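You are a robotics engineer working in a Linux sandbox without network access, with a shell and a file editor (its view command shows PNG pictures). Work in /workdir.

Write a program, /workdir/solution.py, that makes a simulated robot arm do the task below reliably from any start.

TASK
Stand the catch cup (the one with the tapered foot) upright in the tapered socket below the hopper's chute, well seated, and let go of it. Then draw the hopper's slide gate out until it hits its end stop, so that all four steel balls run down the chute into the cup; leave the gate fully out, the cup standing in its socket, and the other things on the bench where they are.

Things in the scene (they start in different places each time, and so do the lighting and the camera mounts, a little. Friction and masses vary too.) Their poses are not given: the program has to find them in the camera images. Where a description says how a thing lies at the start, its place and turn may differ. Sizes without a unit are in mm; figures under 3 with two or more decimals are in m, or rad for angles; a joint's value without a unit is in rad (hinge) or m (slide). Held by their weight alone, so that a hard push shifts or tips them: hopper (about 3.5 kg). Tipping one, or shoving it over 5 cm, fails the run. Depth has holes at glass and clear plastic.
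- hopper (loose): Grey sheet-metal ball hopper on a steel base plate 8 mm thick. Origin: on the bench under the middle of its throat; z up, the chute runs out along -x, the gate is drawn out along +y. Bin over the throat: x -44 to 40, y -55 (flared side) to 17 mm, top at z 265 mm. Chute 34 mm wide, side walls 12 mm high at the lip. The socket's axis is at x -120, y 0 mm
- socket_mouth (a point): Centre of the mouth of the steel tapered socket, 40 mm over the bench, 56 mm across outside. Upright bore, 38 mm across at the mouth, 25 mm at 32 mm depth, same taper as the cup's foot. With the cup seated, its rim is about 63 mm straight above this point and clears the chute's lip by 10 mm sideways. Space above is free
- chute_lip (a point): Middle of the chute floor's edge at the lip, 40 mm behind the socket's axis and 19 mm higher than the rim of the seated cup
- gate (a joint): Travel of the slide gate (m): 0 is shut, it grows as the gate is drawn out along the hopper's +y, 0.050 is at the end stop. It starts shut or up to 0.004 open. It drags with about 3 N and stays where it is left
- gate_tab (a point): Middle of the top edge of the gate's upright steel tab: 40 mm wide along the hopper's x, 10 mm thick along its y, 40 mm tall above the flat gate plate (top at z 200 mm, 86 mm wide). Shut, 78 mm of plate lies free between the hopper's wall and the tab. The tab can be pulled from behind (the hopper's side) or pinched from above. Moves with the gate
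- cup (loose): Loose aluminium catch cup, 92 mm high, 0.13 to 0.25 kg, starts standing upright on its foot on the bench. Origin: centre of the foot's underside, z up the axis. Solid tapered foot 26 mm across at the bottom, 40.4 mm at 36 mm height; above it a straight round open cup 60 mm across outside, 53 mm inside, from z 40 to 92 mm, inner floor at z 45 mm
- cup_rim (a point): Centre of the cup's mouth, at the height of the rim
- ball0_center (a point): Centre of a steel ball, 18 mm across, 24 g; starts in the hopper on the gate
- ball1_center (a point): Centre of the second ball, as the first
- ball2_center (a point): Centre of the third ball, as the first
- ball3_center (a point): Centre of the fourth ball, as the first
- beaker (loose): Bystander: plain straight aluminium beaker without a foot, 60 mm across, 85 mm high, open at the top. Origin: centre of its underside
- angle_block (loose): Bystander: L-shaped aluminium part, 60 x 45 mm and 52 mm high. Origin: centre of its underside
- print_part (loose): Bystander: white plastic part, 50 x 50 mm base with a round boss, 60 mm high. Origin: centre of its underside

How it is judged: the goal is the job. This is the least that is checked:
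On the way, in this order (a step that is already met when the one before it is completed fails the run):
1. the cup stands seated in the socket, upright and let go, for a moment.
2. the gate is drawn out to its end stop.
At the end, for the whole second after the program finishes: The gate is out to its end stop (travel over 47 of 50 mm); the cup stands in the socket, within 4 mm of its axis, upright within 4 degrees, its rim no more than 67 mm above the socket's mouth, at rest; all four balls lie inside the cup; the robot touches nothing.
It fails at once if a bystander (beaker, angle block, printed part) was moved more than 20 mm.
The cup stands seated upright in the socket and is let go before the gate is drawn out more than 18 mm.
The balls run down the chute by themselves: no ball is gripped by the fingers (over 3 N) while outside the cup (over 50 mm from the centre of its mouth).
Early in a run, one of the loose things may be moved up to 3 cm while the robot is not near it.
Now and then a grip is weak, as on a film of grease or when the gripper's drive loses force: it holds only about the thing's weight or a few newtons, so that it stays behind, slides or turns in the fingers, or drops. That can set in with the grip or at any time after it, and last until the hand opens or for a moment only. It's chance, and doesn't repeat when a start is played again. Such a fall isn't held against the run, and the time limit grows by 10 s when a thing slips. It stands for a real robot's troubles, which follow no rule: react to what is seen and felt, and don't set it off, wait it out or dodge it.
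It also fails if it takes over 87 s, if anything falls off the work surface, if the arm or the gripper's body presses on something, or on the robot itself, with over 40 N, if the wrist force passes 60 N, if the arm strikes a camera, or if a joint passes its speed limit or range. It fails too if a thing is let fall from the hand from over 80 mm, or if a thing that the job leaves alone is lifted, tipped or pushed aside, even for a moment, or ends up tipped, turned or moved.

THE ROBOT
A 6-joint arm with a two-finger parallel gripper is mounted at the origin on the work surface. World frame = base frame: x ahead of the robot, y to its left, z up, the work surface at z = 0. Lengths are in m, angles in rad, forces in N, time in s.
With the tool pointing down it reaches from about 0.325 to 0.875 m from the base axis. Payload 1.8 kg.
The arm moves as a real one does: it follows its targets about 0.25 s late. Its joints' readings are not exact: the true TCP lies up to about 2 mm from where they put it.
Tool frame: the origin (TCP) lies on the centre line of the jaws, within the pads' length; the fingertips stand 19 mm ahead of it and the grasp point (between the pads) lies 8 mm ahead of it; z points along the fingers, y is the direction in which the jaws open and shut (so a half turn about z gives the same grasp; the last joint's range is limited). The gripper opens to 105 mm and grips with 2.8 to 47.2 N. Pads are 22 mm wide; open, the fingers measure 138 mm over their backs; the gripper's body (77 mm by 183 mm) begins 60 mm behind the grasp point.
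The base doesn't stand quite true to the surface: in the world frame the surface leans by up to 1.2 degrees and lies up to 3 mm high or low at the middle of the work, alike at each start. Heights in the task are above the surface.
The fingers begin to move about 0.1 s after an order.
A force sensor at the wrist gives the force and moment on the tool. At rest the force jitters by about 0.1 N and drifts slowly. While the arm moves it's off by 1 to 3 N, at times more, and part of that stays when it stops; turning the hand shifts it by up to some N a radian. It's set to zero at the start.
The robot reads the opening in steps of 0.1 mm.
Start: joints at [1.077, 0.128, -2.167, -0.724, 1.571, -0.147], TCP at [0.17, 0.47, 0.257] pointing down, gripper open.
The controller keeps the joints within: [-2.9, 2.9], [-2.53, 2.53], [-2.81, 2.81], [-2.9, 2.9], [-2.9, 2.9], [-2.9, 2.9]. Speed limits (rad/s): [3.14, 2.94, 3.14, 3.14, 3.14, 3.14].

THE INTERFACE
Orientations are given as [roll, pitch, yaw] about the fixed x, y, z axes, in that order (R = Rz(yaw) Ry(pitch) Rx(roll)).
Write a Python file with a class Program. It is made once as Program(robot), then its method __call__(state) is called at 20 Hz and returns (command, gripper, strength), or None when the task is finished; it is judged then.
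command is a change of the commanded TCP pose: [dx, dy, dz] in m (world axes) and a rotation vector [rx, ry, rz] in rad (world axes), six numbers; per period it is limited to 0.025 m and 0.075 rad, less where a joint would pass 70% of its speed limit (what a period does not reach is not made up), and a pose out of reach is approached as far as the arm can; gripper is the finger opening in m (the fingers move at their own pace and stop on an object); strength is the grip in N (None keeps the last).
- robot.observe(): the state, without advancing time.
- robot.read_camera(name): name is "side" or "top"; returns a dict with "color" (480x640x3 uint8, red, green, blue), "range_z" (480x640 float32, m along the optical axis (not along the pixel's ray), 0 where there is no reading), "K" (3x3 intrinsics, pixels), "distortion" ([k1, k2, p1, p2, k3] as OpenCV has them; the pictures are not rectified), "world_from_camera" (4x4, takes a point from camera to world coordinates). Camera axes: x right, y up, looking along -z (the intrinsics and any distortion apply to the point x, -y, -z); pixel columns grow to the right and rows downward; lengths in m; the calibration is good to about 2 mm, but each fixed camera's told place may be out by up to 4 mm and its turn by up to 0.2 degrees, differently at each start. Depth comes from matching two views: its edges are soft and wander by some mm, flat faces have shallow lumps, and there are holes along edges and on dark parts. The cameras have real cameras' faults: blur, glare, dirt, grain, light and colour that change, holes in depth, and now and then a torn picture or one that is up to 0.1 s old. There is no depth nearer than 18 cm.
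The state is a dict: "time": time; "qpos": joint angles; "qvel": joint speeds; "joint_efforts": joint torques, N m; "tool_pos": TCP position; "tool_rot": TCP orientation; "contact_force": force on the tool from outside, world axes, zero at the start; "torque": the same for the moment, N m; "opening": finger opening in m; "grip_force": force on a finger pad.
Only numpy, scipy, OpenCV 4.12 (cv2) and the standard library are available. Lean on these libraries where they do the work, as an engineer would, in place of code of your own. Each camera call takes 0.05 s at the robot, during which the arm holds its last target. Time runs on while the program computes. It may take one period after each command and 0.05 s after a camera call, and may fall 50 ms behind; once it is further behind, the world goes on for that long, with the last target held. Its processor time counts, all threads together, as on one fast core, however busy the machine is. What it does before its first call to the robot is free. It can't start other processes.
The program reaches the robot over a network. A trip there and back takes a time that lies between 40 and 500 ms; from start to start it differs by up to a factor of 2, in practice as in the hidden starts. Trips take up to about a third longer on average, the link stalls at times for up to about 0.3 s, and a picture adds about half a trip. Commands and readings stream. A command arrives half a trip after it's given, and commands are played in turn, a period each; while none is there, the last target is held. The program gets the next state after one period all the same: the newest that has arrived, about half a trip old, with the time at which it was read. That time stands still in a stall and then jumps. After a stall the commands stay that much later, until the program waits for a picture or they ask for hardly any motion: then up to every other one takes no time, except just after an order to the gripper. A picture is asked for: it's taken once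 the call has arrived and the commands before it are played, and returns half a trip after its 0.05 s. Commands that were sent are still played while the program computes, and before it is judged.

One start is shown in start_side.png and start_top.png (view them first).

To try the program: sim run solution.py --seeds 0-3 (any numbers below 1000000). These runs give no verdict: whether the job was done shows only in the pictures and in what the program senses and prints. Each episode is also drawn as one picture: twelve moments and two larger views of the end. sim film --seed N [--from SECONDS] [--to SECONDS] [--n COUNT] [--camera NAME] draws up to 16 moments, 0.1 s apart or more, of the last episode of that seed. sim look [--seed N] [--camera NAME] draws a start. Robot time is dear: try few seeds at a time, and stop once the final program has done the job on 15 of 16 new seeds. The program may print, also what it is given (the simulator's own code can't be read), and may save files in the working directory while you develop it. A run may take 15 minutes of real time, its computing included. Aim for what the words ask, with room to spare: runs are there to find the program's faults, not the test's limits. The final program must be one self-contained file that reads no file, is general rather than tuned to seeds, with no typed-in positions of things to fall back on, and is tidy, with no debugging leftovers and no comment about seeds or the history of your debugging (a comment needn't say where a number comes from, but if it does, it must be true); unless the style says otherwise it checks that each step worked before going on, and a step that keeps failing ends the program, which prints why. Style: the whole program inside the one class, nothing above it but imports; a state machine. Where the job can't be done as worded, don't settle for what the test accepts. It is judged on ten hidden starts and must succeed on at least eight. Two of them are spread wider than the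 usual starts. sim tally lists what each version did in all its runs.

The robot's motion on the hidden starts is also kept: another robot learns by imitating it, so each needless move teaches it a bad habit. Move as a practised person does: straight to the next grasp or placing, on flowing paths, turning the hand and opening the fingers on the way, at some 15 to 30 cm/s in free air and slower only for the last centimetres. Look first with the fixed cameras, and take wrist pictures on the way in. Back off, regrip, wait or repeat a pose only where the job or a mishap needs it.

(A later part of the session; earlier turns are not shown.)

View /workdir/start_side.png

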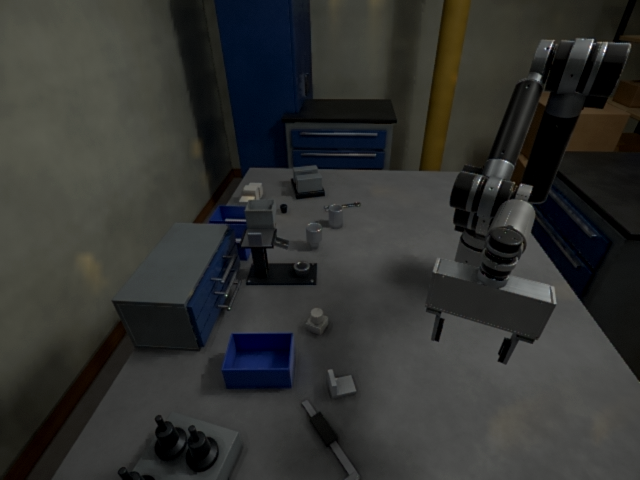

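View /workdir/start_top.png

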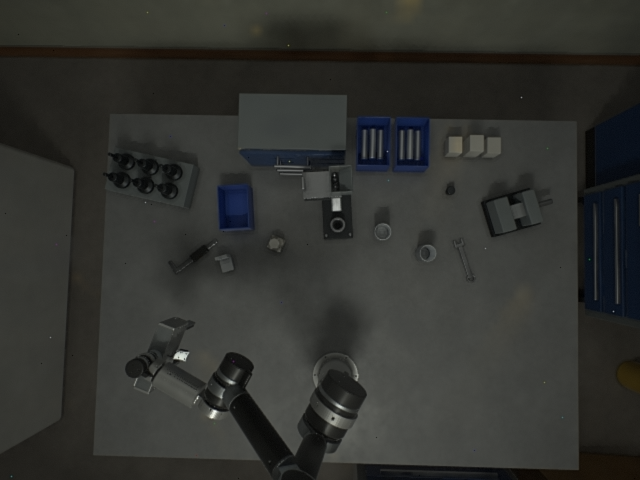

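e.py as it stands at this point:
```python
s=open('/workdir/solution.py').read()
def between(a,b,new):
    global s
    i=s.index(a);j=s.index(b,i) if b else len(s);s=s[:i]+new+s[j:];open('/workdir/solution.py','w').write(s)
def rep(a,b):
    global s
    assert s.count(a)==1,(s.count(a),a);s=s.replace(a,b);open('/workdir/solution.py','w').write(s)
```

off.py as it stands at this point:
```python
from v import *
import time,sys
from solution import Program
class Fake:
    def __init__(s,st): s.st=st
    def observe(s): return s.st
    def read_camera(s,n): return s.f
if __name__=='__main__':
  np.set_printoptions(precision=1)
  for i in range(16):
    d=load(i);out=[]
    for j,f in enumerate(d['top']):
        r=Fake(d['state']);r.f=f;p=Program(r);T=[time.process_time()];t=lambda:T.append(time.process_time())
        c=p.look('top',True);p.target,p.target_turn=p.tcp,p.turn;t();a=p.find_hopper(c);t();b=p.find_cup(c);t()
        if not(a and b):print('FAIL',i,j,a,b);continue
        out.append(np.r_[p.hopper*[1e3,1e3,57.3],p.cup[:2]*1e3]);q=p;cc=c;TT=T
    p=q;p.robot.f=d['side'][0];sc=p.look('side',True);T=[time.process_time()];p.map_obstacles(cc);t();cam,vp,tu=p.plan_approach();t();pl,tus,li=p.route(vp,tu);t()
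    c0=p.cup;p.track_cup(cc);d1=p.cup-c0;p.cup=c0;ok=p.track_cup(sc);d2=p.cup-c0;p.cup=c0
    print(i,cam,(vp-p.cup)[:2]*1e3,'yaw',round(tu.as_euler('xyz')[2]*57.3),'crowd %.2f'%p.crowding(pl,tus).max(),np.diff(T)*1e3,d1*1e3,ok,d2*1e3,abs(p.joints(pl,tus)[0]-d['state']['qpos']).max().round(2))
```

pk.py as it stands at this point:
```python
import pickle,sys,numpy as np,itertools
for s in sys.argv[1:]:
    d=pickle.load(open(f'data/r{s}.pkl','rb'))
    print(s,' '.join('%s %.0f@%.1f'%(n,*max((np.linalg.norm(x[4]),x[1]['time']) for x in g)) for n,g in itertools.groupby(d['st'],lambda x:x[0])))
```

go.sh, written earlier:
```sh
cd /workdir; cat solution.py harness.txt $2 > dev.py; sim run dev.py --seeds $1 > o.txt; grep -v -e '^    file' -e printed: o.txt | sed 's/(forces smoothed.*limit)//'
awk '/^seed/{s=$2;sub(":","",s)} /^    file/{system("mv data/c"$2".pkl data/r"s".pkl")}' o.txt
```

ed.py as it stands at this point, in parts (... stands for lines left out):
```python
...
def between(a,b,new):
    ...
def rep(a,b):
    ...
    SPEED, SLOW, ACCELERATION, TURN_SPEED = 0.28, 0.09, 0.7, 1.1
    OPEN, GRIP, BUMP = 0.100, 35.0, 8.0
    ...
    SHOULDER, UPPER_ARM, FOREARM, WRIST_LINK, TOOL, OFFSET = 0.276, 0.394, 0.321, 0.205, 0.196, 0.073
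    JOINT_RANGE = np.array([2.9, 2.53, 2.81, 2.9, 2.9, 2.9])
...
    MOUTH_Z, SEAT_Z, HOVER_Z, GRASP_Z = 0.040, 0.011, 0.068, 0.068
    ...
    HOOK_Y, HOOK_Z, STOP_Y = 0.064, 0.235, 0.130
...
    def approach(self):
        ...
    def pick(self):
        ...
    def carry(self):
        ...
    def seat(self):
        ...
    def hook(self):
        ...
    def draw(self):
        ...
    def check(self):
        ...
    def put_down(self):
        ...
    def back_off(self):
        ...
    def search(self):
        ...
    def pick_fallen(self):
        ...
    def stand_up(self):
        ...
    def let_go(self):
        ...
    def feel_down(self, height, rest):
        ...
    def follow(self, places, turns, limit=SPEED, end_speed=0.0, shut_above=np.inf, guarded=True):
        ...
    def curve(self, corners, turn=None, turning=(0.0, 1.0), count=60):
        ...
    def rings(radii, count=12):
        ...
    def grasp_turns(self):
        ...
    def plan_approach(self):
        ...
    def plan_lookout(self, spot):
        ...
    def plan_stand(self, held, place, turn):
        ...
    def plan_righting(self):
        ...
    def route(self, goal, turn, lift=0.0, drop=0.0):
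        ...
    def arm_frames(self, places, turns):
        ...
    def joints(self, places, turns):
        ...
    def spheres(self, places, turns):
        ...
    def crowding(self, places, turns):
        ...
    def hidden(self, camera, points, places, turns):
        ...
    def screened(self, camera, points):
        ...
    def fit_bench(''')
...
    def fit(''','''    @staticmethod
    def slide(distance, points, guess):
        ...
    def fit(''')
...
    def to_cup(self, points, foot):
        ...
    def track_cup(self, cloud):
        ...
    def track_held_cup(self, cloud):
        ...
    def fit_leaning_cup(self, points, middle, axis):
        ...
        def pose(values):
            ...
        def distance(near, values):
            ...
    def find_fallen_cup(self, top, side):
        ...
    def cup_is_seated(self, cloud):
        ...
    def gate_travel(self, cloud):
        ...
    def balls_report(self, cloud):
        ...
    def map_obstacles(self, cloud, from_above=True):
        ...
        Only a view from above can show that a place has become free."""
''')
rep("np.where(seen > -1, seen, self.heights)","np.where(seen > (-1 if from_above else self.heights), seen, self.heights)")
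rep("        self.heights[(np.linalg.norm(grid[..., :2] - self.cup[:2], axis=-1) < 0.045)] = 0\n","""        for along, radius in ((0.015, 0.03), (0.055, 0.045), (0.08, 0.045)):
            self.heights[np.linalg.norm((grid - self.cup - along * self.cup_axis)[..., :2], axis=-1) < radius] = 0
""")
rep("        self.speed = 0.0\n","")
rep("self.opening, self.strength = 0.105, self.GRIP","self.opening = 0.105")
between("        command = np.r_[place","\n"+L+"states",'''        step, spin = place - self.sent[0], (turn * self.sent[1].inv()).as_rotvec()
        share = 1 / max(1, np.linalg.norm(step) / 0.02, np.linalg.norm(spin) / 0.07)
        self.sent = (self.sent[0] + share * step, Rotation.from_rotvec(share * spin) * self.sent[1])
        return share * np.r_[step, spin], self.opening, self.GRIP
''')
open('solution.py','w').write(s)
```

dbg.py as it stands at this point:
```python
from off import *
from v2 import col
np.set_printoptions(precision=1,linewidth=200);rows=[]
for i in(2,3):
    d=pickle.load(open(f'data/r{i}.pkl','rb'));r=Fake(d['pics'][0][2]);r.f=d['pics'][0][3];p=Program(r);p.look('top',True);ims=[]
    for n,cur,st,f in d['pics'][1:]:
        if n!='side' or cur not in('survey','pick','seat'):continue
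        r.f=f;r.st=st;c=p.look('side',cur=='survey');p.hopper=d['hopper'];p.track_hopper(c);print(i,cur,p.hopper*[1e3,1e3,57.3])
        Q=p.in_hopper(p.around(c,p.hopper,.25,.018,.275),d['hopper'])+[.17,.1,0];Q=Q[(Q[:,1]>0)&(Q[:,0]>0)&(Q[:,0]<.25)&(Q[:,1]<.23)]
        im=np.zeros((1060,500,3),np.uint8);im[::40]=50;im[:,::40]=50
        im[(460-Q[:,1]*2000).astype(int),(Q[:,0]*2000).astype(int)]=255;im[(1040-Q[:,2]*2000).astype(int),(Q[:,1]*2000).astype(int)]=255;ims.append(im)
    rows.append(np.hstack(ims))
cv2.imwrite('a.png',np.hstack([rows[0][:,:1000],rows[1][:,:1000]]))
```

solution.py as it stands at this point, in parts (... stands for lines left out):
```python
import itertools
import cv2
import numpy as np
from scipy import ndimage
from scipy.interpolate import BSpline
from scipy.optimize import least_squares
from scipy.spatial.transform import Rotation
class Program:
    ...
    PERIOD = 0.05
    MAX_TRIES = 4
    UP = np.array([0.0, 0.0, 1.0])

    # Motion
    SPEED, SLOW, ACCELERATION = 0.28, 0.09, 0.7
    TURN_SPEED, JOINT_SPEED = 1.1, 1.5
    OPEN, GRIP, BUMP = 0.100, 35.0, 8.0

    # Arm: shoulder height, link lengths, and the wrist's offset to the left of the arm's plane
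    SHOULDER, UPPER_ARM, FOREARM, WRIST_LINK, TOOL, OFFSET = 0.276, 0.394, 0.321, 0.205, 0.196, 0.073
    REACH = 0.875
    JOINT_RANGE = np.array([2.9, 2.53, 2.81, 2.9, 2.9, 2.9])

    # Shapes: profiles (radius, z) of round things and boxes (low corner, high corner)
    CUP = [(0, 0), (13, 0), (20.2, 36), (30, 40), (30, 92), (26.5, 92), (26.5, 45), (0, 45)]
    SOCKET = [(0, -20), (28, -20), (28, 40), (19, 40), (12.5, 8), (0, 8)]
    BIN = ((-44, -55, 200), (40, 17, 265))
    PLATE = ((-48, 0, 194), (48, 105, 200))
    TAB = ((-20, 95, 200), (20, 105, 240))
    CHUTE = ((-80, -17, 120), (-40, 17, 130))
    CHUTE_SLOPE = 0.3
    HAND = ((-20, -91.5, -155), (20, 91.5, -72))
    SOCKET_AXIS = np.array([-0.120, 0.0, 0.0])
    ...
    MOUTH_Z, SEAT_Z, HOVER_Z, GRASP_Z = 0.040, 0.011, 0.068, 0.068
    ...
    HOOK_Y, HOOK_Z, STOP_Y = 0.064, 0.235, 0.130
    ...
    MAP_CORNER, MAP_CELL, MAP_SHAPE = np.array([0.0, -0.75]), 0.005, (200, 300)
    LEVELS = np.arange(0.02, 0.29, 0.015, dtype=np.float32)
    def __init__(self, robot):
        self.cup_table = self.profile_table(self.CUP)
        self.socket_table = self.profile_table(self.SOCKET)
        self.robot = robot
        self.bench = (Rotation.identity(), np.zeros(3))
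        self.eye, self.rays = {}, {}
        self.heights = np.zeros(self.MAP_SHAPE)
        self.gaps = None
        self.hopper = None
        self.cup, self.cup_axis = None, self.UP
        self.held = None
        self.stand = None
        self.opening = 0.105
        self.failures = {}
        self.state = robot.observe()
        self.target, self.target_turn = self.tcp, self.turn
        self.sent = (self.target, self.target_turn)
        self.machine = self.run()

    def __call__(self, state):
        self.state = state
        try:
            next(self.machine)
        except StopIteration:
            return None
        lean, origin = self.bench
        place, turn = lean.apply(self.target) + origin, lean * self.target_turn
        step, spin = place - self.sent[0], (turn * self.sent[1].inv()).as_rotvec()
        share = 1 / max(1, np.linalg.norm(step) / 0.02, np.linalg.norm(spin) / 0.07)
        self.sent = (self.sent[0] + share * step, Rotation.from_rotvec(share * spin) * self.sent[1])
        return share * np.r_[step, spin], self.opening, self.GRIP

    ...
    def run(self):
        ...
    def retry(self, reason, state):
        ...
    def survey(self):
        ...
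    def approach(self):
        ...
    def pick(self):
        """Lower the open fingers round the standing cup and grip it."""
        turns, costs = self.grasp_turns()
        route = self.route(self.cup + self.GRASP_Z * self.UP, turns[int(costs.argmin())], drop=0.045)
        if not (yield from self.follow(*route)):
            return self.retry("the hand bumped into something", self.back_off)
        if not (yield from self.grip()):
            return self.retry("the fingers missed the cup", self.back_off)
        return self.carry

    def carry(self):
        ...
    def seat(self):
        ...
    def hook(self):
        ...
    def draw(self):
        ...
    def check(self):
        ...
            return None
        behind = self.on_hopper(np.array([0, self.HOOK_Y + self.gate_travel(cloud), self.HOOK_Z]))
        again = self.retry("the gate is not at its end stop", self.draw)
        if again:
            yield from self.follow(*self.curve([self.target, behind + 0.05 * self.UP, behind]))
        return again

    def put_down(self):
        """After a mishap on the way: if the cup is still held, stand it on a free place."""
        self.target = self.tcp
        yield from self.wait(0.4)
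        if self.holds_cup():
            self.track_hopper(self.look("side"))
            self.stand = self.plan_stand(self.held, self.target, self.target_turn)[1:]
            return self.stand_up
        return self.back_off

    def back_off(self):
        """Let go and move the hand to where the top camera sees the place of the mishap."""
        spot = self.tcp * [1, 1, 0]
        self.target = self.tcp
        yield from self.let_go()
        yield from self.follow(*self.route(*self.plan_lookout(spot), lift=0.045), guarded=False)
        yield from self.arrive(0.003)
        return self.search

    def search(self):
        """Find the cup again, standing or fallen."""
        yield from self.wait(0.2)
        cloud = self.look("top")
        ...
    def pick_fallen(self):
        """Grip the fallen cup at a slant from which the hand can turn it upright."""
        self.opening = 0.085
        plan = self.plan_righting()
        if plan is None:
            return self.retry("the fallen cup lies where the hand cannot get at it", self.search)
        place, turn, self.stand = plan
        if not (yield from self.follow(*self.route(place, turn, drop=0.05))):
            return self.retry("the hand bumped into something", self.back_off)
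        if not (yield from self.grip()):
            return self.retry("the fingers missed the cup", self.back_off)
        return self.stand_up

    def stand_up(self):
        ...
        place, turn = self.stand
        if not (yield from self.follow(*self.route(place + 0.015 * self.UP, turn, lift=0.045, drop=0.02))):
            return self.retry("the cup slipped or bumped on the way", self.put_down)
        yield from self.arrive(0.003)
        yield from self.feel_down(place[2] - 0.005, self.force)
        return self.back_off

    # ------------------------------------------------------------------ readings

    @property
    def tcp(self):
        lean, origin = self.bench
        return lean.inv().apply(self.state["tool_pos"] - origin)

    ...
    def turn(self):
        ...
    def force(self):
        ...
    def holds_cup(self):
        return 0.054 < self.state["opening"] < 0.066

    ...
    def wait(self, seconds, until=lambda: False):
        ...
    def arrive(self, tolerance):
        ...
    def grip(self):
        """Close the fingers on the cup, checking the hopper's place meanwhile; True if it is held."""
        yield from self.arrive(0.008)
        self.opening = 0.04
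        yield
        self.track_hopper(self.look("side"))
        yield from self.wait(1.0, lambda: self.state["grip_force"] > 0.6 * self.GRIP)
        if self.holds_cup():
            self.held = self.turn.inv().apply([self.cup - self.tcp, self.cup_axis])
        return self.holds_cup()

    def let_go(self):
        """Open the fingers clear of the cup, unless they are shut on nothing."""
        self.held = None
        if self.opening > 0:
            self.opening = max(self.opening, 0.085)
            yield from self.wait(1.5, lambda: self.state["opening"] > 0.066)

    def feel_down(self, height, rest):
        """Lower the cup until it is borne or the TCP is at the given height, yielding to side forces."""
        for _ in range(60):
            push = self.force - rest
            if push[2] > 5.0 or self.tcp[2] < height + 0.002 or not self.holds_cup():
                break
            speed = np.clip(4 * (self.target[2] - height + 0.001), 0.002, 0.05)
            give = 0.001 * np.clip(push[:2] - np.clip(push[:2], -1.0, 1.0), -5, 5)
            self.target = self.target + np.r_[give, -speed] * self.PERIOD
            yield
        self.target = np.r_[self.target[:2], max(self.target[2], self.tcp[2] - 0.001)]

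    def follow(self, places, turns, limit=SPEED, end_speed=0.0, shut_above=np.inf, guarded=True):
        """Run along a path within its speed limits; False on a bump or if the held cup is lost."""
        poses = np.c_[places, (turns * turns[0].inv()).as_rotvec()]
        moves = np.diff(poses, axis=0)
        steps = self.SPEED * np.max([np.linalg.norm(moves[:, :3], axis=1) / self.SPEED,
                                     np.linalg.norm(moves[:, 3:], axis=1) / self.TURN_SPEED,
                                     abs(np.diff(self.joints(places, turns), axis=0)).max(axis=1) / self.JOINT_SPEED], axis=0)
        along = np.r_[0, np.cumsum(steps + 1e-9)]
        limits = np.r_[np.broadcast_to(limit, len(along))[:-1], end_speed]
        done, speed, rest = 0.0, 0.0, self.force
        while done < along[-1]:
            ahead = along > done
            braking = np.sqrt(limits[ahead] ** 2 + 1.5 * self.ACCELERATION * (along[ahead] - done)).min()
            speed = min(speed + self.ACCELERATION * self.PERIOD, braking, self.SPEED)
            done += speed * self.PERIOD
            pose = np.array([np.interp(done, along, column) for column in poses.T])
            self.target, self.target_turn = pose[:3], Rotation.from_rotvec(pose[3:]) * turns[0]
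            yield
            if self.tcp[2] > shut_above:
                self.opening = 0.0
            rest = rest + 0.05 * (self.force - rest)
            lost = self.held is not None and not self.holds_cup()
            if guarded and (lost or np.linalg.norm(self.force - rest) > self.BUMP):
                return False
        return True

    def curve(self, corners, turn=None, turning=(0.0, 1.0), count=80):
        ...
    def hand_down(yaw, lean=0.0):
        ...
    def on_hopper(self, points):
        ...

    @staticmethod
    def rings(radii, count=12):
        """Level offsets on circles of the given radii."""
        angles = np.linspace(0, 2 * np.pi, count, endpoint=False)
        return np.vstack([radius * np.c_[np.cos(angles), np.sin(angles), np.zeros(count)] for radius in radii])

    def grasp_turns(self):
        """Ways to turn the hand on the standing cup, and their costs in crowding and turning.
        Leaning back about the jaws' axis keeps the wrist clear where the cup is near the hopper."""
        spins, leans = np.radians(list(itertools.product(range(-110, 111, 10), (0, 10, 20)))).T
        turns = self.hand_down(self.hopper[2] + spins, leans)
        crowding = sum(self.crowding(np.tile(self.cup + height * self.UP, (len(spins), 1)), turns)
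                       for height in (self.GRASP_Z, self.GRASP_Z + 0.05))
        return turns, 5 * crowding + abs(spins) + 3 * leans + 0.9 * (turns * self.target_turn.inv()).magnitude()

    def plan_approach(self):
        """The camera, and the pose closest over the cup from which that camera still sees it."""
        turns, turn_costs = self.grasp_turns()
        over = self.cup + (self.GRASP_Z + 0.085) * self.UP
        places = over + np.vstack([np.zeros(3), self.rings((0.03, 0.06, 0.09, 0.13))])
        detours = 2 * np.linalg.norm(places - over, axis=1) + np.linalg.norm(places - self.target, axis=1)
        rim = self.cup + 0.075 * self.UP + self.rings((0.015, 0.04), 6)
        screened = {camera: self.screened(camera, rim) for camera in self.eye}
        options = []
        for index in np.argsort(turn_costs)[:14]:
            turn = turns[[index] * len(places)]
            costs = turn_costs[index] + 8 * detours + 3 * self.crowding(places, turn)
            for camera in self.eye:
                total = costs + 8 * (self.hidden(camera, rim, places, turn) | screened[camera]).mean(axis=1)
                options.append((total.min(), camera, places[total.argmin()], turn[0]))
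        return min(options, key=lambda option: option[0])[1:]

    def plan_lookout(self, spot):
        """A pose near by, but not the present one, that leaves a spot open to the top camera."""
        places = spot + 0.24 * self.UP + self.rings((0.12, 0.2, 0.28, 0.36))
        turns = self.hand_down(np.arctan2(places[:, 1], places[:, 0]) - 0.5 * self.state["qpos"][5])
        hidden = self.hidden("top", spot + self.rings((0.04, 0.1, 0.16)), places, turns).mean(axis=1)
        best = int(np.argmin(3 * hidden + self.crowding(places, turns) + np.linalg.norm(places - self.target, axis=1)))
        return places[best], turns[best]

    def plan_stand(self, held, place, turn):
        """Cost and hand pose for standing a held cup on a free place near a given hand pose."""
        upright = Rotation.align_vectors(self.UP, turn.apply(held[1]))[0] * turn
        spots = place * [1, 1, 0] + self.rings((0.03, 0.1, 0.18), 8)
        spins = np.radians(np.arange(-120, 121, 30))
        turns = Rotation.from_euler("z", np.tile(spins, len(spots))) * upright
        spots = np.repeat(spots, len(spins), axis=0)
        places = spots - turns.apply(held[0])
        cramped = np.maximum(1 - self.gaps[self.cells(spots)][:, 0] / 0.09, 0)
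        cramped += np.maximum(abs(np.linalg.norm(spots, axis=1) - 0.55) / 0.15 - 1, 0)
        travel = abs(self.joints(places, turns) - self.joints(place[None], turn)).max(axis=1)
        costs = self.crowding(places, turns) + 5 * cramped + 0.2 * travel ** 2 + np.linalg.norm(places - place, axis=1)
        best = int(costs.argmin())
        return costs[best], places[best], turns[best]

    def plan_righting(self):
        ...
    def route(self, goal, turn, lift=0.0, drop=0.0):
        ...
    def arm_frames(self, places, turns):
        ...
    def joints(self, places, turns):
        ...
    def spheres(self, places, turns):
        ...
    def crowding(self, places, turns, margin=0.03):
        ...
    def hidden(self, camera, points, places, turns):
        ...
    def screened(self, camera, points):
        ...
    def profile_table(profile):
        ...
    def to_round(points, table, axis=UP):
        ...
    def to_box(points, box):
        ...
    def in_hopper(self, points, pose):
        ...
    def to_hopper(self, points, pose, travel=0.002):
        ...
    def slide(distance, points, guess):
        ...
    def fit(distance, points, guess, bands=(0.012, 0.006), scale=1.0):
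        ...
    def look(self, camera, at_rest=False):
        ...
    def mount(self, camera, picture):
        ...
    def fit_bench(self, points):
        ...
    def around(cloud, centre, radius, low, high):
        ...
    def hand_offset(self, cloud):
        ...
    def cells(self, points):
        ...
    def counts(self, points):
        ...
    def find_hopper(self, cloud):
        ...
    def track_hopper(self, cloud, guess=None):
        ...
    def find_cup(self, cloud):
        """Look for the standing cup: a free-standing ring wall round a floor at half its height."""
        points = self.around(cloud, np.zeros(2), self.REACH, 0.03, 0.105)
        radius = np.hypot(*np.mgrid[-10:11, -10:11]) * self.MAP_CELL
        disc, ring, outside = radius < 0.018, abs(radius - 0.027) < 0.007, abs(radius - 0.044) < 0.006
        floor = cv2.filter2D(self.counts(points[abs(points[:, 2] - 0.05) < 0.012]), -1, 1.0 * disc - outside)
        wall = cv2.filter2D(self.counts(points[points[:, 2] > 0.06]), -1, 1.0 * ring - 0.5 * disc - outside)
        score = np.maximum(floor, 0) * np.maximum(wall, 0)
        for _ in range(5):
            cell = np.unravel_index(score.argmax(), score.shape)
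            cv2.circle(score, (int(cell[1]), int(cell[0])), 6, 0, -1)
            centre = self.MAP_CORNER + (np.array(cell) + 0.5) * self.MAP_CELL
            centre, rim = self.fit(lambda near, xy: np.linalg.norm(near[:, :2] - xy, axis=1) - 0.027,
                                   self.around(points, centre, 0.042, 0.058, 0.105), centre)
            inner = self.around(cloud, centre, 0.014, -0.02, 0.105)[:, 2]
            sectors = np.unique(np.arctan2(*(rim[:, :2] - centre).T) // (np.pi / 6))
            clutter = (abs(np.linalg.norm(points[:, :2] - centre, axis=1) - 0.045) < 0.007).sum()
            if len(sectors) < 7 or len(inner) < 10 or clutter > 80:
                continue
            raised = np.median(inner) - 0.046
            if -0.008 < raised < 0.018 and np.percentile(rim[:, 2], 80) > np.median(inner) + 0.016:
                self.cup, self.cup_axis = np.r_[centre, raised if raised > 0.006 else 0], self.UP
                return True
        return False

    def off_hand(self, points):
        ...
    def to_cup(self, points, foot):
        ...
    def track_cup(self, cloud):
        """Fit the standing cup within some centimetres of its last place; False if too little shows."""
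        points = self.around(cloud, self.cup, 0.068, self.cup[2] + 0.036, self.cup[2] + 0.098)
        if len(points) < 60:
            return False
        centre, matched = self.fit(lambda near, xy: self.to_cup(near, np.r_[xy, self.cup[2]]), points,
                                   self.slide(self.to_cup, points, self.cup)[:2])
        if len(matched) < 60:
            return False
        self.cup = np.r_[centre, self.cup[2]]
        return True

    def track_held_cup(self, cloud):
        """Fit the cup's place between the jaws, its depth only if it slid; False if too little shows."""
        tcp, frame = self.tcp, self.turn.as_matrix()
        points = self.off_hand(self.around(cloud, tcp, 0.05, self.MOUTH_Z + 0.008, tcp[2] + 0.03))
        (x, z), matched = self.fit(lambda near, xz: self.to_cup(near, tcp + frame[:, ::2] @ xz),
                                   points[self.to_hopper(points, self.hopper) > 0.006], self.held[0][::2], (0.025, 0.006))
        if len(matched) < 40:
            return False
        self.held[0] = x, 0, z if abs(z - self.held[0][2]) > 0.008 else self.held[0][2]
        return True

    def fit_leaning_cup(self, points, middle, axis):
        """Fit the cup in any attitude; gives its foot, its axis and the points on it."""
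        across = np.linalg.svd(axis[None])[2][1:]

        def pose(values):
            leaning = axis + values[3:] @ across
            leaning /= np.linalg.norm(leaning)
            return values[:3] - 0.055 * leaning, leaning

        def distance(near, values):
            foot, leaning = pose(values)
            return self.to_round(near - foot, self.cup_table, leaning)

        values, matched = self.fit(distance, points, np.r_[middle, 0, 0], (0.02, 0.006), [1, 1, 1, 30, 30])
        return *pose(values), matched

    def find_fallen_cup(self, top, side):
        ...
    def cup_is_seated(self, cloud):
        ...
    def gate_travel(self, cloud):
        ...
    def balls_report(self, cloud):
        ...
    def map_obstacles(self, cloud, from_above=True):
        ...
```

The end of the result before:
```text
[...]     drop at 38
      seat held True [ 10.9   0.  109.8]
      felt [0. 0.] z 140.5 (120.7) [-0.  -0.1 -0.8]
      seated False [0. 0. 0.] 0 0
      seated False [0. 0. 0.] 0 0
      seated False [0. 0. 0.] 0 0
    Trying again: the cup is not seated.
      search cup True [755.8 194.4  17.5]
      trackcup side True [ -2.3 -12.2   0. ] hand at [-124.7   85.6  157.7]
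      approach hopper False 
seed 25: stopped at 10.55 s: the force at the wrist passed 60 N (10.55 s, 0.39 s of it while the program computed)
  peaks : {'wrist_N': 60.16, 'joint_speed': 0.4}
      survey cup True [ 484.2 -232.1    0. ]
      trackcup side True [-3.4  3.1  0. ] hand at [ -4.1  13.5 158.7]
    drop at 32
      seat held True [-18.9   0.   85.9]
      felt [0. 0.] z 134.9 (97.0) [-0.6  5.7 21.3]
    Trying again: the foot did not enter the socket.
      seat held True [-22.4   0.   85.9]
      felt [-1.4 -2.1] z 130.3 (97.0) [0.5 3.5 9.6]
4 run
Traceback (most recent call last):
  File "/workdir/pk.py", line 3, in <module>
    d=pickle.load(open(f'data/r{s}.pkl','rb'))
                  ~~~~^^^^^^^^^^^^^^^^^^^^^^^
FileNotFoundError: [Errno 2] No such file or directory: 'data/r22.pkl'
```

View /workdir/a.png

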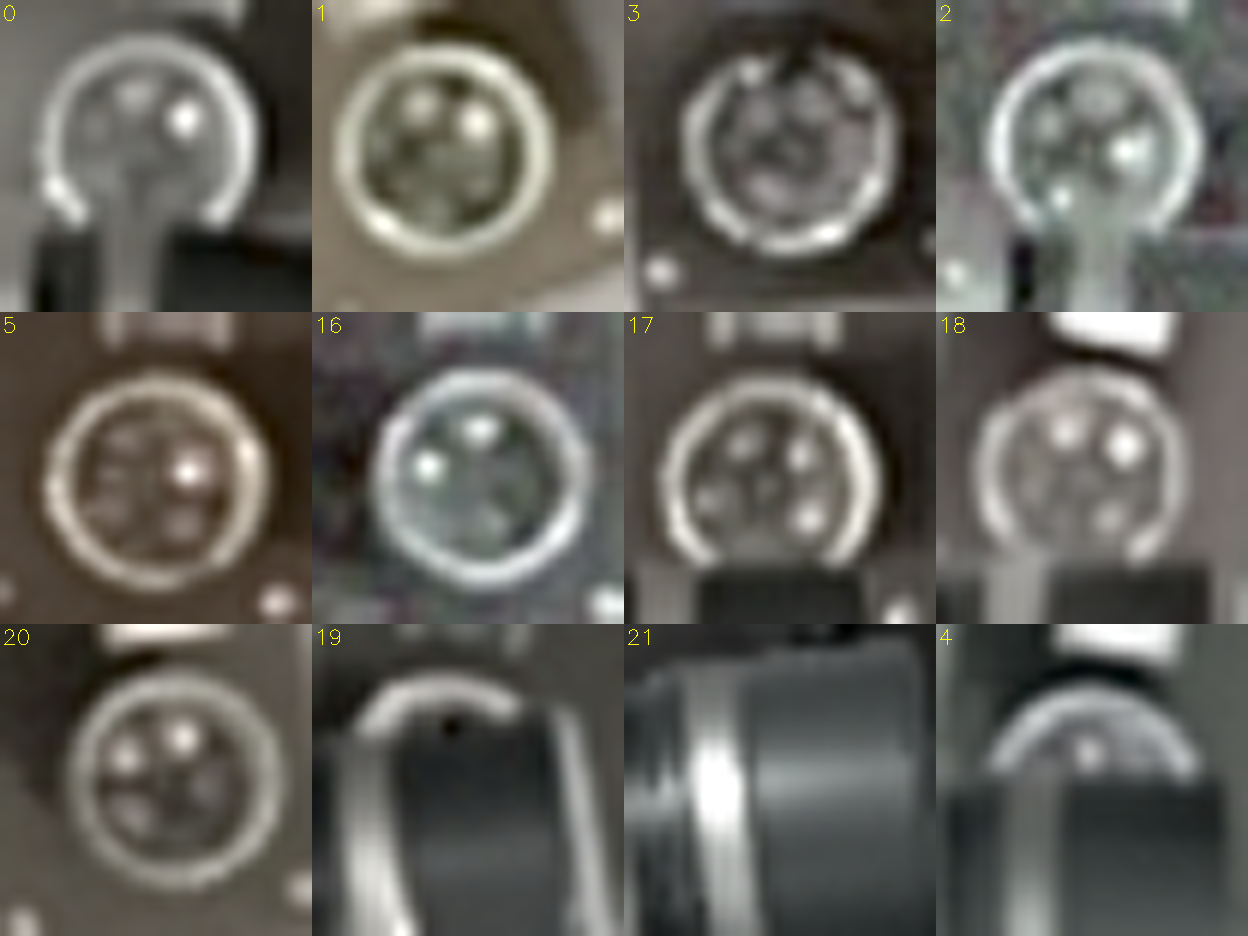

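```bash
cd /workdir; python3 - <<'E'
from e import *
rep("    OPEN, GRIP, BUMP = 0.100, 35.0, 8.0\n","""    OPEN, BUMP = 0.100, 8.0

    # Grip in N: the soft one lets the cup slide in the fingers if it jams as it is set down
    GRIP, SOFT_GRIP = 35.0, 12.0
""")
rep("self.opening = 0.105","self.opening, self.strength = 0.105, self.GRIP")
rep("self.opening, self.GRIP\n","self.opening, self.strength\n")
between('''        if not (yield from self.grip()):
            return self.retry("the fingers missed the cup", self.back_off)
        return self.carry''',"    def hook(",'''        return self.take

    def take(self):
        """Grip the standing cup."""
        if not (yield from self.grip()):
            return self.retry("the fingers missed the cup", self.back_off)
        return self.retry("the grip is weak", self.regrip) if self.grip_is_weak() else self.carry

    def carry(self):
        """Take the cup to just above the socket."""
        goal, turn = self.hover()

        def failing():
            return self.grip_is_weak() and np.linalg.norm(self.target - goal) > 0.07

        if not (yield from self.follow(*self.route(goal, turn, lift=0.045), abort=failing)):
            return self.retry("the cup slipped or bumped on the way", self.put_down)
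        return self.align

    def align(self):
        """See hand, cup and socket in one picture; straighten the cup if it turned in the fingers."""
        yield from self.arrive(0.004)
        cloud = self.look("side", at_rest=True)
        if not self.holds_cup():
            return self.retry("the cup slipped out of the fingers", self.back_off)
        if not (self.track_hopper(cloud) and self.track_held_cup(cloud)):
            return self.retry("cup and socket are hard to see", self.align)
        tilt = np.arccos(min(self.target_turn.apply(self.held[1])[2], 1))
        if tilt > 0.1:
            return self.retry("the cup turned in the fingers", self.put_down)
        return self.seat

    def seat(self):
        """Bring the foot over the socket and feel it down into the taper."""
        goal = self.on_hopper(self.SOCKET_AXIS + self.SEAT_Z * self.UP) - self.target_turn.apply(self.held[0])
        entry, rest = goal + (self.MOUTH_Z - self.SEAT_Z + 0.006) * self.UP, self.force
        way = [self.target, entry + 0.018 * self.UP, entry + 0.008 * self.UP, entry]
        if (yield from self.follow(*self.curve(way), limit=0.07, end_speed=0.04)):
            yield from self.feel_down(goal[2], rest)
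        if self.tcp[2] < goal[2] + 0.015:
            return self.hook
        if not self.holds_cup():
            return self.retry("the cup slipped out of the fingers", self.back_off)
        self.target = self.tcp
        yield from self.follow(*self.curve([self.target, self.target + 0.02 * self.UP, self.hover()[0]]), guarded=False)
        return self.retry("the foot did not enter the socket", self.align)

''')
rep('"""Lower the open fingers round the standing cup and grip it."""','"""Lower the open fingers round the standing cup."""')
rep("See hand, cup and socket in one picture; straighten the cup if it turned in the fingers.","Measure hand, cup and socket in one picture, so that the camera's errors cancel.")
between("    def put_down(","    def back_off",'''    def put_down(self):
        """After a mishap: if the cup is still held, stand it on the nearest free place."""
        if not self.holds_cup():
            return self.back_off
        if self.bumped:
            self.target = self.tcp
        _, place, turn = self.plan_stand(self.held, self.target, self.target_turn, room=0.05)
        if not (yield from self.set_down(place, turn, lift=0.0)):
            return self.back_off
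        return self.regrip if turn.apply(self.UP)[2] < -0.9 else self.back_off

    def regrip(self):
        """Open the fingers and bring them back to the right depth round the standing cup."""
        yield from self.let_go()
        yield from self.follow(*self.curve([self.target, self.cup + self.GRASP_Z * self.UP]), limit=self.SLOW)
        return self.take

''')
between('''        return self.stand_up

    def stand_up''',"    # ------------------------------------------------------------------ readings",'''        yield from self.set_down(*stand, lift=0.045)
        return self.retry("the cup had fallen over", self.back_off)

''')
rep("place, turn, self.stand = plan","place, turn, stand = plan")
rep("        self.stand = None\n","        self.bumped = False\n")
rep("Grip the fallen cup at a slant from which the hand can turn it upright.","Grip the fallen cup at a slant, turn it upright and stand it on the bench.")
rep('''        spot = self.tcp * [1, 1, 0]
        self.target = self.tcp
''','''        spot = self.tcp * [1, 1, 0]
        if self.bumped:
            self.target = self.tcp
''')
rep('''0.054 < self.state["opening"] < 0.066
''','''0.054 < self.state["opening"] < 0.063

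    def grip_is_weak(self):
        return self.state["grip_force"] < 0.6 * self.strength
''')
rep("        self.opening = 0.04\n","        self.opening, self.strength = 0.04, self.GRIP\n")
rep('''self.wait(1.0, lambda: self.state["grip_force"] > 0.6 * self.GRIP)''','''self.wait(1.0, lambda: not self.grip_is_weak())''')
rep('''    def feel_down(''','''    def set_down(self, place, turn, lift):
        """Stand the held cup on the bench with the hand at the given pose; True if it got there."""
        if not (yield from self.follow(*self.route(place + 0.03 * self.UP, turn, lift=lift), end_speed=0.04)):
            return False
        yield from self.arrive(0.015)
        yield from self.feel_down(place[2] - 0.005, self.force)
        self.cup, self.cup_axis = (self.tcp + self.turn.apply(self.held[0])) * [1, 1, 0], self.UP
        return self.holds_cup()

    def feel_down(''')
rep('''        for _ in range(60):
            push''','''        self.strength = self.SOFT_GRIP
        for _ in range(60):
            push''')
rep("0.002, 0.05)","0.002, 0.04)")
rep("shut_above=np.inf, guarded=True):","shut_above=np.inf, guarded=True,\n               abort=lambda: False):")
rep("False on a bump or if the held cup is lost.","False on a bump, a lost cup or an abort.")
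rep('''            lost = self.held is not None and not self.holds_cup()
            if guarded and (lost or np.linalg.norm(self.force - rest) > self.BUMP):
                return False
''','''            if guarded and np.linalg.norm(self.force - rest) > self.BUMP:
                self.target, self.target_turn = self.tcp, self.turn
                return False
            if abort() or (self.held is not None and not self.holds_cup()):
                return False
''')
import e
e.s=e.s.replace("        if self.bumped:\n            self.target = self.tcp\n","").replace("        self.bumped = False\n","")
rep('''    def grasp_turns''','''    def hover(self):
        """The hand pose that holds the cup upright above the socket, a little away from the chute."""
        foot, axis = self.held
        turn = self.hand_down(self.hopper[2], np.arctan2(axis[0], -axis[2]))
        return self.on_hopper(self.SOCKET_AXIS + [-0.008, 0, self.HOVER_Z]) - turn.apply(foot), turn

    def grasp_turns''')
rep("def plan_stand(self, held, place, turn):","def plan_stand(self, held, place, turn, room=0.09):")
rep("self.rings((0.03, 0.1, 0.18), 8)","self.rings((0.001, 0.04, 0.09, 0.16), 8)")
between("        cramped = np.maximum(1 - self.gaps","        travel =",'''        free = np.minimum(self.gaps[self.cells(spots)][:, 0], self.to_box(self.in_hopper(spots, self.hopper), self.BASE) + 0.025)
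        uneven = cv2.blur(self.heights, (5, 5))[self.cells(spots)] > 0.0045
        cramped = 2 * np.maximum(1 - free / room, 0) + 0.1 * uneven
        cramped += np.maximum(abs(np.linalg.norm(spots, axis=1) - 0.57) / 0.2 - 1, 0)
''')
rep("    BIN = ","    BASE = ((-175, -55, 0), (60, 55, 8))\n    BIN = ")
# cup search
rep('''            clutter = (abs(np.linalg.norm(points[:, :2] - centre, axis=1) - 0.045) < 0.007).sum()
            if len(sectors) < 7 or len(inner) < 10 or clutter > 80:''','''            clutter = len(self.around(cloud, centre, 0.052, 0.03, 0.18)) - len(self.around(points, centre, 0.038, 0.03, 0.105))
            if len(sectors) < 7 or len(inner) < 10 or clutter > 80:''')
rep('''        score = np.maximum(floor, 0) * np.maximum(wall, 0)
''','''        score = np.maximum(floor, 0) * np.maximum(wall, 0) * (cv2.blur(self.heights, (9, 9)) < 0.04)
''')
rep('''"""Look for the standing cup: a free-standing ring wall round a floor at half its height."""''','''"""Look for the standing cup, away from known things: a ring wall round a raised floor."""''')
rep('''        if len(matched) < 60:
            return False
        self.cup = np''','''        if len(matched) < max(60, 0.5 * len(self.around(points, centre, 0.04, 0, 0.12))):
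            return False
        self.cup = np''')
between("    def track_held_cup","    def fit_leaning_cup",'''    def track_held_cup(self, cloud):
        """Fit the cup between the jaws; False if too little of it shows. Its depth and lean are
        known better from the grasp than from a picture, unless it has clearly slid or turned."""
        points = self.off_hand(self.around(cloud, self.tcp, 0.075, self.MOUTH_Z + 0.008, self.tcp[2] + 0.03))
        points = self.turn.inv().apply(points[self.to_hopper(points, self.hopper) > 0.006] - self.tcp)
        points = points[abs(points[:, 1]) < 0.036]
        foot, axis = self.held
        fits = []
        for angle in np.radians([0, -12, 12, -24, 24, -40, 40, -60, 60]):
            swing = Rotation.from_euler("y", angle)
            leaning = swing.apply(axis)
            (x, z), matched = self.fit(lambda near, xz: self.to_round(near - [xz[0], 0, xz[1]], self.cup_table, leaning),
                                       points, swing.apply(foot)[::2], (0.025, 0.006))
            fits.append((len(matched) * (0.85 if angle else 1.0), x, z, leaning))
            if fits[0][0] > 0.75 * len(points):
                break
        score, x, z, leaning = max(fits, key=lambda found: found[0])
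        if score < max(40, 0.4 * len(points)):
            return False
        self.held = np.array([(x, 0, z if abs(z - foot[2]) > 0.008 else foot[2]), leaning])
        return True

''')
t=open('harness.txt').read()
t=t.replace("r,s.held[0]*1e3)","r,s.held[0]*1e3,s.held[1]*57)").replace("            st=yield from st()","            if s.failures:print('  >',seq[-1]);s.dump()\n            st=yield from st()")
i=t.index("        if r is None:\n");t=t[:i]+'''        if r is None: s.dump()
        return r
    def dump(s):
        k=int(abs(s.log['pics'][0][3]['world_from_camera'][0][3])*1e7);s.log['hopper']=s.hopper
        if 'bench' not in s.log: print('file',k)
        s.log['bench']=s.bench;pickle.dump(s.log,open('/workdir/data/c%d.pkl'%k,'wb'))
'''
open('harness.txt','w').write(t)
E
cat > dbg.py <<'E'
from off import *
np.set_printoptions(precision=1,linewidth=200)
from scipy.spatial.transform import Rotation as Ro
for i in(0,1,2,3,4,5,16,17,18,19,20,21):
    d=pickle.load(open(f'data/r{i}.pkl','rb'));r=Fake(d['pics'][0][2]);r.f=d['pics'][0][3];p=Program(r);p.look('top',True)
    n,cur,r.st,r.f=[x for x in d['pics'] if x[1]=='seat'][0];c=p.look('side',True);p.hopper=d['hopper'];p.track_hopper(c);o=[];N=[]
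    f0=p.fit
    def ff(di,pts,*a):
        q=f0(di,pts,*a);N.append(round(len(q[1])/len(pts),2));return q
    p.fit=ff
    for a in(0,12,-12,24):
        p.held=Ro.from_euler('y',np.radians(a)).apply(p.turn.inv().apply([[0,0,-.07],[0,0,1.]]));t=time.process_time();ok=p.track_held_cup(c)
        o.append((ok,round(p.held[0][0]*1e3),round(p.turn.apply(p.held[1])[0]*57)))
        if a==0:o.append(N[:]);o.append(round(time.process_time()-t,3))
    print(i,*o)
E
export OMP_NUM_THREADS=1 OPENBLAS_NUM_THREADS=1; python3 dbg.py; python3 off.py | cut -c1-130
```

```text
0 (True, 6, 0) [0.75] 0.005 (True, 6, 0) (True, -8, 12) (True, 6, 0)
1 (True, -8, 0) [0.8] 0.006 (True, 7, -11) (True, -8, 0) (True, -8, 0)
2 (True, -14, 0) [0.78] 0.005 (True, -1, -12) (True, -28, 12) (True, -14, 0)
3 (True, 1, 0) [0.82] 0.006 (True, 16, -12) (True, 1, 0) (True, 1, 0)
4 (True, 5, 0) [0.81] 0.006 (True, 5, 0) (True, -9, 12) (True, 5, 0)
5 (True, 2, 0) [0.71, 0.65, 0.59, 0.59, 0.5, 0.46, 0.43, 0.39, 0.4] 0.031 (True, 2, 0) (True, -10, 12) (True, 2, 0)
16 (True, 0, 0) [0.81] 0.006 (True, 14, -12) (True, -14, 12) (True, 0, 0)
17 (True, 2, 0) [0.82] 0.005 (True, 2, 0) (True, -11, 12) (True, 2, 0)
18 (True, 4, 0) [0.81] 0.005 (True, 4, 0) (True, -9, 12) (True, 4, 0)
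19 (True, 5, 0) [0.78] 0.006 (True, 18, -12) (True, -10, 12) (True, 5, 0)
20 (True, -1, 0) [0.8] 0.005 (True, 11, -12) (True, -14, 12) (True, -1, 0)
21 (True, 9, 0) [0.76] 0.005 (True, 9, 0) (True, -5, 12) (True, 9, 0)
0 side [0. 0.] yaw 6 crowd 0.00 [34.7 18.6 20.6] [-0.6 -0.8  0. ] True [-4.3 -2.6  0. ] 0.03
1 top [-30. -52.] yaw 71 crowd 0.00 [33.4 17.3 32.5] [ 0.5 -0.2  0. ] False [0. 0. 0.] 0.03
2 top [-15. -26.] yaw 89 crowd 0.08 [ 33.2  17.9 102. ] [-0.6  0.1  0. ] False [0. 0. 0.] 0.02
3 side [0. 0.] yaw 8 crowd 0.00 [33.8 18.1  4.7] [ 0.7 -0.5  0. ] True [-3.8  1.3  0. ] 0.03
4 side [0. 0.] yaw 47 crowd 0.00 [34.3 17.7  4.5] [0.2 1.4 0. ] True [-0.2  1.1  0. ] 0.02
5 top [-90.   0.] yaw 7 crowd 0.74 [ 32.7  17.8 105.8] [-0.6  1.6  0. ] True [-1.2 -0.4  0. ] 0.02
6 side [0. 0.] yaw 39 crowd 0.00 [35.8 17.1  5.1] [ 1.3 -0.1  0. ] True [-2.6 -3.9  0. ] 0.02
7 side [0. 0.] yaw 45 crowd 0.00 [33.1 18.2  8.1] [ 0.6 -0.9  0. ] True [-0.3 -0.9  0. ] 0.02
8 top [-112.6   65. ] yaw 14 crowd 0.09 [35.6 17.3 39.6] [-1.  -0.6  0. ] False [0. 0. 0.] 0.02
9 side [0. 0.] yaw 56 crowd 0.00 [32.6 17.8 12.1] [ 0.3 -0.4  0. ] True [ 3.8 -1.4  0. ] 0.02
10 top [-52. -30.] yaw 40 crowd 0.00 [34.5 17.1  8.7] [-0.4 -1.7  0. ] False [0. 0. 0.] 0.03
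11 side [0. 0.] yaw 55 crowd 0.00 [31.5 16.9 12.6] [ 0.5 -0.8  0. ] True [-3.5 -1.5  0. ] 0.02
12 side [0. 0.] yaw 51 crowd 0.00 [33.  16.6 32. ] [-0.3  1.2  0. ] True [2.7 0.6 0. ] 0.03
13 top [-90.   0.] yaw 26 crowd 0.00 [31.6 17.7  3.8] [-0.6  0.1  0. ] False [0. 0. 0.] 0.02
14 side [0. 0.] yaw 37 crowd 0.00 [33.5 17.  38.3] [-0.4 -0.7  0. ] True [-3.8  0.4  0. ] 0.02
15 side [0. 0.] yaw 38 crowd 0.00 [31.6 16.8 22.8] [-0.9  0.7  0. ] True [-1.4 -5.5  0. ] 0.02
```

```bash
cd /workdir; python3 - <<'E'
from e import *
rep("+ 3 * self.crowding(places, turn)","+ 10 * self.crowding(places, turn, margin=0.04)")
rep("np.argsort(turn_costs)[:14]","np.argsort(turn_costs)[:20]")
rep('"the foot did not enter the socket", self.align','"the foot did not enter the socket", self.put_down')
rep("self.regrip if turn.apply(self.UP)[2] < -0.9 else","self.regrip if -0.05 < self.held_lean() < 0.38 else")
rep('''        foot, axis = self.held
        turn = self.hand_down(self.hopper[2], np.arctan2(axis[0], -axis[2]))
        return self.on_hopper(self.SOCKET_AXIS + [-0.008, 0, self.HOVER_Z]) - turn.apply(foot), turn''','''        turn = self.hand_down(self.hopper[2], self.held_lean())
        return self.on_hopper(self.SOCKET_AXIS + [-0.008, 0, self.HOVER_Z]) - turn.apply(self.held[0]), turn''')
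rep('''    def grip_is_weak''','''    def held_lean(self):
        """How far the hand leans back from the held cup's axis."""
        return np.arctan2(self.held[1][0], -self.held[1][2])

    def grip_is_weak''')
E
cat > drop.txt <<'E'

_Q=Program
class Program(_Q):
    n=0
    def __call__(s,st):
        r=super().__call__(st)
        if r is not None and (s.log['cur']=='carry' or s.n):
            if not s.n: s.k=14+int(abs(s.cup[0])*1e5)%16;print('drop at',s.k)
            s.n+=1
            if s.k<s.n<s.k+6: r=(r[0],.08,r[2])
        return r
E
sed 's/if s.k<s.n<s.k+6: r=(r\[0\],.08,r\[2\])/if r[1]>.07: s.k=1e9\n            if s.k-10<s.n: r=(r[0],r[1],2.8)/' drop.txt > weak.txt
bash go.sh 22-25 drop.txt | grep -v -e drawn -e ' hand \[' -e 'hopper True' -e '  > '; bash go.sh 26-27 weak.txt | grep -v -e drawn -e ' hand \[' -e 'hopper True' -e '  > '; python3 pk.py 22 23 24 25 26 27
```

```text
seed 22: ran (39.53 s, 1.02 s of it while the program computed)
  peaks : {'wrist_N': 21.29, 'joint_speed': 0.46}
      survey cup True [ 648.3 -261.1    0. ]
      trackcup top True [ 1.3 -0.4  0. ] hand at [-101.6   19.   159. ]
    drop at 26
    Trying again: the cup slipped or bumped on the way.
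      search cup False 
      fallen True [ 520.7 -138.9   30.9] [ 15.1 -98.9   0.2]
      fallen True [ 519.  -138.7   34.1] [ 19.4 -97.8  -7.2]
      felt [0.1 0. ] z 65.9 (59.5) [-1.7  0.  12.9]
    Trying again: the cup had fallen over.
      search cup True [ 372.1 -205.1    0. ]
      trackcup side True [2.4 4.2 0. ] hand at [-18.9 -10.9 159.9]
      align held True [-9.5  0.  69.8] [  0.    0.2 -57. ]
      felt [-0.2  0.7] z 82.5 (80.8) [-1.8  4.3  2.4]
      seated True [ 1.1  2.2 -1.9] 271 309
      gate 47.8
      seated True [ 1.6  2.6 -0.8] 263 296
    The gate is out and the cup is seated; balls lie in it.
    survey@0.0 approach@0.5 pick@4.2 take@5.5 carry@6.5 put_down@8.1 back_off@8.1 search@10.0 pick_fallen@11.1 back_off@18.6 search@22.3 approach@22.7 pick@25.2 take@27.5 carry@28.3 align@30.0 seat@30.6 hook@32.7 draw@34.6 check@37.5
seed 23: ran (33.22 s, 1.09 s of it while the program computed)
  peaks : {'wrist_N': 8.32, 'joint_speed': 0.47}
      survey cup True [ 449.2 -193.3    0. ]
      trackcup side True [ 13.9 -20.4   0. ] hand at [-23.   41.9 159. ]
    drop at 18
    Trying again: the cup slipped or bumped on the way.
      search cup False 
      fallen True [ 516.5 -115.5   13. ] [90.1 20.7 38. ]
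      fallen True [ 515.  -114.6   11.1] [89.1 19.9 40.7]
      felt [0.  0.1] z 67.0 (60.7) [-0.3  1.5  6. ]
    Trying again: the cup had fallen over.
      search cup True [ 575.  -140.7    0. ]
      trackcup side True [3.2 1.8 0. ] hand at [-28.9 -46.  164.5]
      align held True [ 1.   0.  69.7] [  0.1   0.1 -57. ]
      felt [-0.  0.] z 82.6 (80.7) [-0.7 -0.1  0.7]
      seated True [-1.9 -0.7 -0.5] 291 320
      gate 48.6
      seated True [-0.8  0.3 -1.5] 283 329
    The gate is out and the cup is seated; the arm hides the inside of the cup.
    survey@0.0 approach@0.5 pick@3.7 take@4.7 carry@5.4 put_down@6.5 back_off@6.5 search@8.5 pick_fallen@9.4 back_off@15.6 search@18.1 approach@18.4 pick@19.7 take@21.7 carry@22.4 align@24.3 seat@24.9 hook@26.8 draw@28.6 check@31.4
seed 24: ran (34.72 s, 1.06 s of it while the program computed)
  peaks : {'wrist_N': 23.66, 'joint_speed': 0.44}
      survey cup True [ 533.4 -312.1    0. ]
      trackcup side True [-12.2 -25.4   0. ] hand at [  5.1  42.5 158.6]
    drop at 18
    Trying again: the cup slipped or bumped on the way.
      search cup False 
      fallen True [ 508.4 -192.2   18.4] [-24.6  91.6  31.5]
      fallen True [ 514.7 -187.8   13.1] [-33.5  85.2  40.2]
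      fallen True [ 512.3 -188.8    8.7] [-31.1  84.4  43.7]
      felt [0. 0.] z 73.8 (61.4) [-2.7  0.6 11. ]
    Trying again: the cup had fallen over.
      search cup True [ 521.9 -159.6    0. ]
      trackcup side True [-2.9  1.7  0. ] hand at [-16.2  -9.6 156.8]
      align held True [-3.2  0.  69.8] [  0.2   0.1 -57. ]
      felt [ 0.  -2.4] z 82.7 (80.9) [ 0.5 -4.7  1.8]
      seated True [2.9 1.5 0. ] 303 334
      gate 47.2
      seated True [ 4.4  1.2 -1.9] 300 335
    The gate is out and the cup is seated; balls lie in it.
    survey@0.0 approach@0.6 pick@4.3 take@5.4 carry@6.1 put_down@7.3 back_off@7.3 search@9.0 pick_fallen@10.5 back_off@16.7 search@19.0 approach@19.4 pick@21.0 take@23.1 carry@24.1 align@25.3 seat@25.9 hook@27.9 draw@29.9 check@32.7
seed 25: ran (16.81 s, 1.93 s of it while the program computed)
  peaks : {'wrist_N': 6.05, 'joint_speed': 0.4}
      survey cup True [ 484.2 -232.1    0. ]
      trackcup side True [-3.   2.2  0. ] hand at [ -4.1  13.5 158.4]
    drop at 26
    Trying again: the cup slipped or bumped on the way.
      search cup False 
      fallen True [ 457.  -225.1   12.8] [-58.2 -70.5  40.5]
      fallen True [ 455.4 -222.7   13.1] [-54.2 -74.1  39.5]
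    Trying again: the fallen cup lies where the hand cannot get at it.
      search cup False 
      fallen True [ 456.1 -226.    10.1] [-54.8 -70.8  44.6]
    Trying again: the fallen cup lies where the hand cannot get at it.
      search cup False 
      fallen True [ 453.4 -224.2   13.5] [-51.5 -75.   41.6]
    Trying again: the fallen cup lies where the hand cannot get at it.
      search cup False 
      fallen True [ 399.9 -298.1   79.2] [ 41.2  53.4 -73.9]
      fallen True [ 456.4 -225.8   14.2] [-56.9 -72.2  39.3]
      fallen True [ 405.7 -301.2   78.5] [ 31.9  60.3 -73.1]
      fallen True [ 396.8 -294.1   79.9] [ 47.7  46.6 -74.5]
      fallen True [ 453.7 -223.    12.7] [-51.9 -75.9  39.2]
      fallen True [ 455.7 -224.1    8.6] [-53.8 -71.5  44.6]
    Giving up: the fallen cup lies where the hand cannot get at it.
    survey@0.0 approach@0.5 pick@4.0 take@5.7 carry@6.3 put_down@7.9 back_off@7.9 search@9.8 pick_fallen@10.8 search@10.8 pick_fallen@11.6 search@11.6 pick_fallen@12.3 search@12.3 pick_fallen@15.2
4 run
seed 26: ran (22.74 s, 0.46 s of it while the program computed)
  peaks : {'wrist_N': 25.2, 'joint_speed': 0.37}
      survey cup True [ 529.3 -363.4    0. ]
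      trackcup top True [18.1 11.4  0. ] hand at [-35.9 -24.5 169. ]
    drop at 27
    Trying again: the cup slipped or bumped on the way.
      felt [ 0.  -0.1] z 69.5 (64.8) [-0.9  0.1  8.2]
      align held True [ 4.8  0.  66.5] [  0.3  -0.1 -57. ]
      felt [ 0.4 -0.3] z 83.8 (77.5) [ 1.2 -5.1  6.1]
      seated True [ 0.6  2.8 -2.5] 236 267
      gate 49.4
      seated True [-0.5  4.1 -0. ] 226 270
    The gate is out and the cup is seated; balls lie in it.
    survey@0.0 approach@0.6 pick@5.0 take@6.8 carry@7.7 put_down@8.7 regrip@11.2 take@11.5 carry@11.9 align@13.6 seat@14.3 hook@15.9 draw@17.8 check@20.7
seed 27: ran (21.73 s, 0.38 s of it while the program computed)
  peaks : {'wrist_N': 17.48, 'joint_speed': 0.31}
      survey cup True [ 506.8 -195.     0. ]
      trackcup side True [ 12.1 -26.2   0. ] hand at [-21.8  49.6 159.6]
    drop at 28
    Trying again: the cup slipped or bumped on the way.
      felt [0.2 0. ] z 78.1 (64.8) [ 1.2 -0.2  7. ]
    Trying again: the cup slipped or bumped on the way.
      felt [0. 0.] z 70.3 (65.2) [-2.1  1.4 12.4]
      align held True [ 9.4  0.  67.4] [  0.3  -0.1 -57. ]
      felt [0.8 0.6] z 80.3 (78.3) [3.7 3.2 2.5]
      seated True [-0.   1.7 -0.2] 266 306
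      gate 48.5
      seated True [-0.3  2.1 -1.4] 286 317
    The gate is out and the cup is seated; balls lie in it.
    survey@0.0 approach@0.5 pick@3.7 take@5.2 carry@6.0 put_down@6.2 regrip@8.0 take@8.6 carry@9.2 put_down@9.5 regrip@11.0 take@11.3 carry@11.7 align@12.7 seat@13.2 hook@15.0 draw@16.8 check@19.7
2 run
22 survey 0@0.0 approach 3@3.4 pick 2@5.2 take 2@5.8 carry 6@6.7 back_off 3@8.7 search 1@10.1 pick_fallen 7@15.2 back_off 22@18.8 search 2@22.4 approach 3@23.4 pick 2@25.4 take 7@28.2 carry 6@28.4 align 3@30.3 seat 5@32.6 hook 6@32.8 draw 8@37.3 check 2@37.7
23 survey 0@0.0 approach 3@2.1 pick 3@4.4 take 4@5.3 carry 7@5.6 put_down 2@6.5 back_off 6@7.9 search 2@8.6 pick_fallen 6@13.6 back_off 11@15.8 search 4@18.2 approach 6@19.1 pick 5@20.2 take 1@21.9 carry 5@24.1 align 5@24.6 seat 6@25.6 hook 6@26.9 draw 12@30.8 check 5@31.4
24 survey 0@0.0 approach 3@2.4 pick 2@5.0 take 2@5.5 carry 6@6.3 back_off 3@8.0 search 1@9.0 pick_fallen 4@14.2 back_off 24@16.8 search 3@19.0 approach 4@20.1 pick 3@22.0 take 6@24.0 carry 6@24.3 align 4@25.4 seat 4@27.8 hook 5@28.1 draw 6@32.2 check 2@32.8
25 survey 0@0.0 approach 3@1.9 pick 1@5.1 take 1@5.8 carry 6@6.6 back_off 3@8.7 search 1@12.7 pick_fallen 1@12.8
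26 survey 0@0.0 approach 3@1.4 pick 2@6.1 take 2@7.0 carry 4@7.9 put_down 4@9.2 regrip 13@11.4 take 1@11.5 carry 4@12.4 align 3@13.7 seat 6@15.8 hook 26@16.0 draw 10@20.5 check 1@20.8
27 survey 0@0.0 approach 3@3.1 pick 4@4.8 take 4@5.5 carry 6@6.1 put_down 5@6.5 regrip 18@8.2 take 5@9.1 carry 12@9.2 put_down 5@9.6 regrip 17@11.2 take 5@11.7 carry 6@11.9 align 4@13.0 seat 4@13.9 hook 4@16.1 draw 9@19.3 check 3@19.7
```

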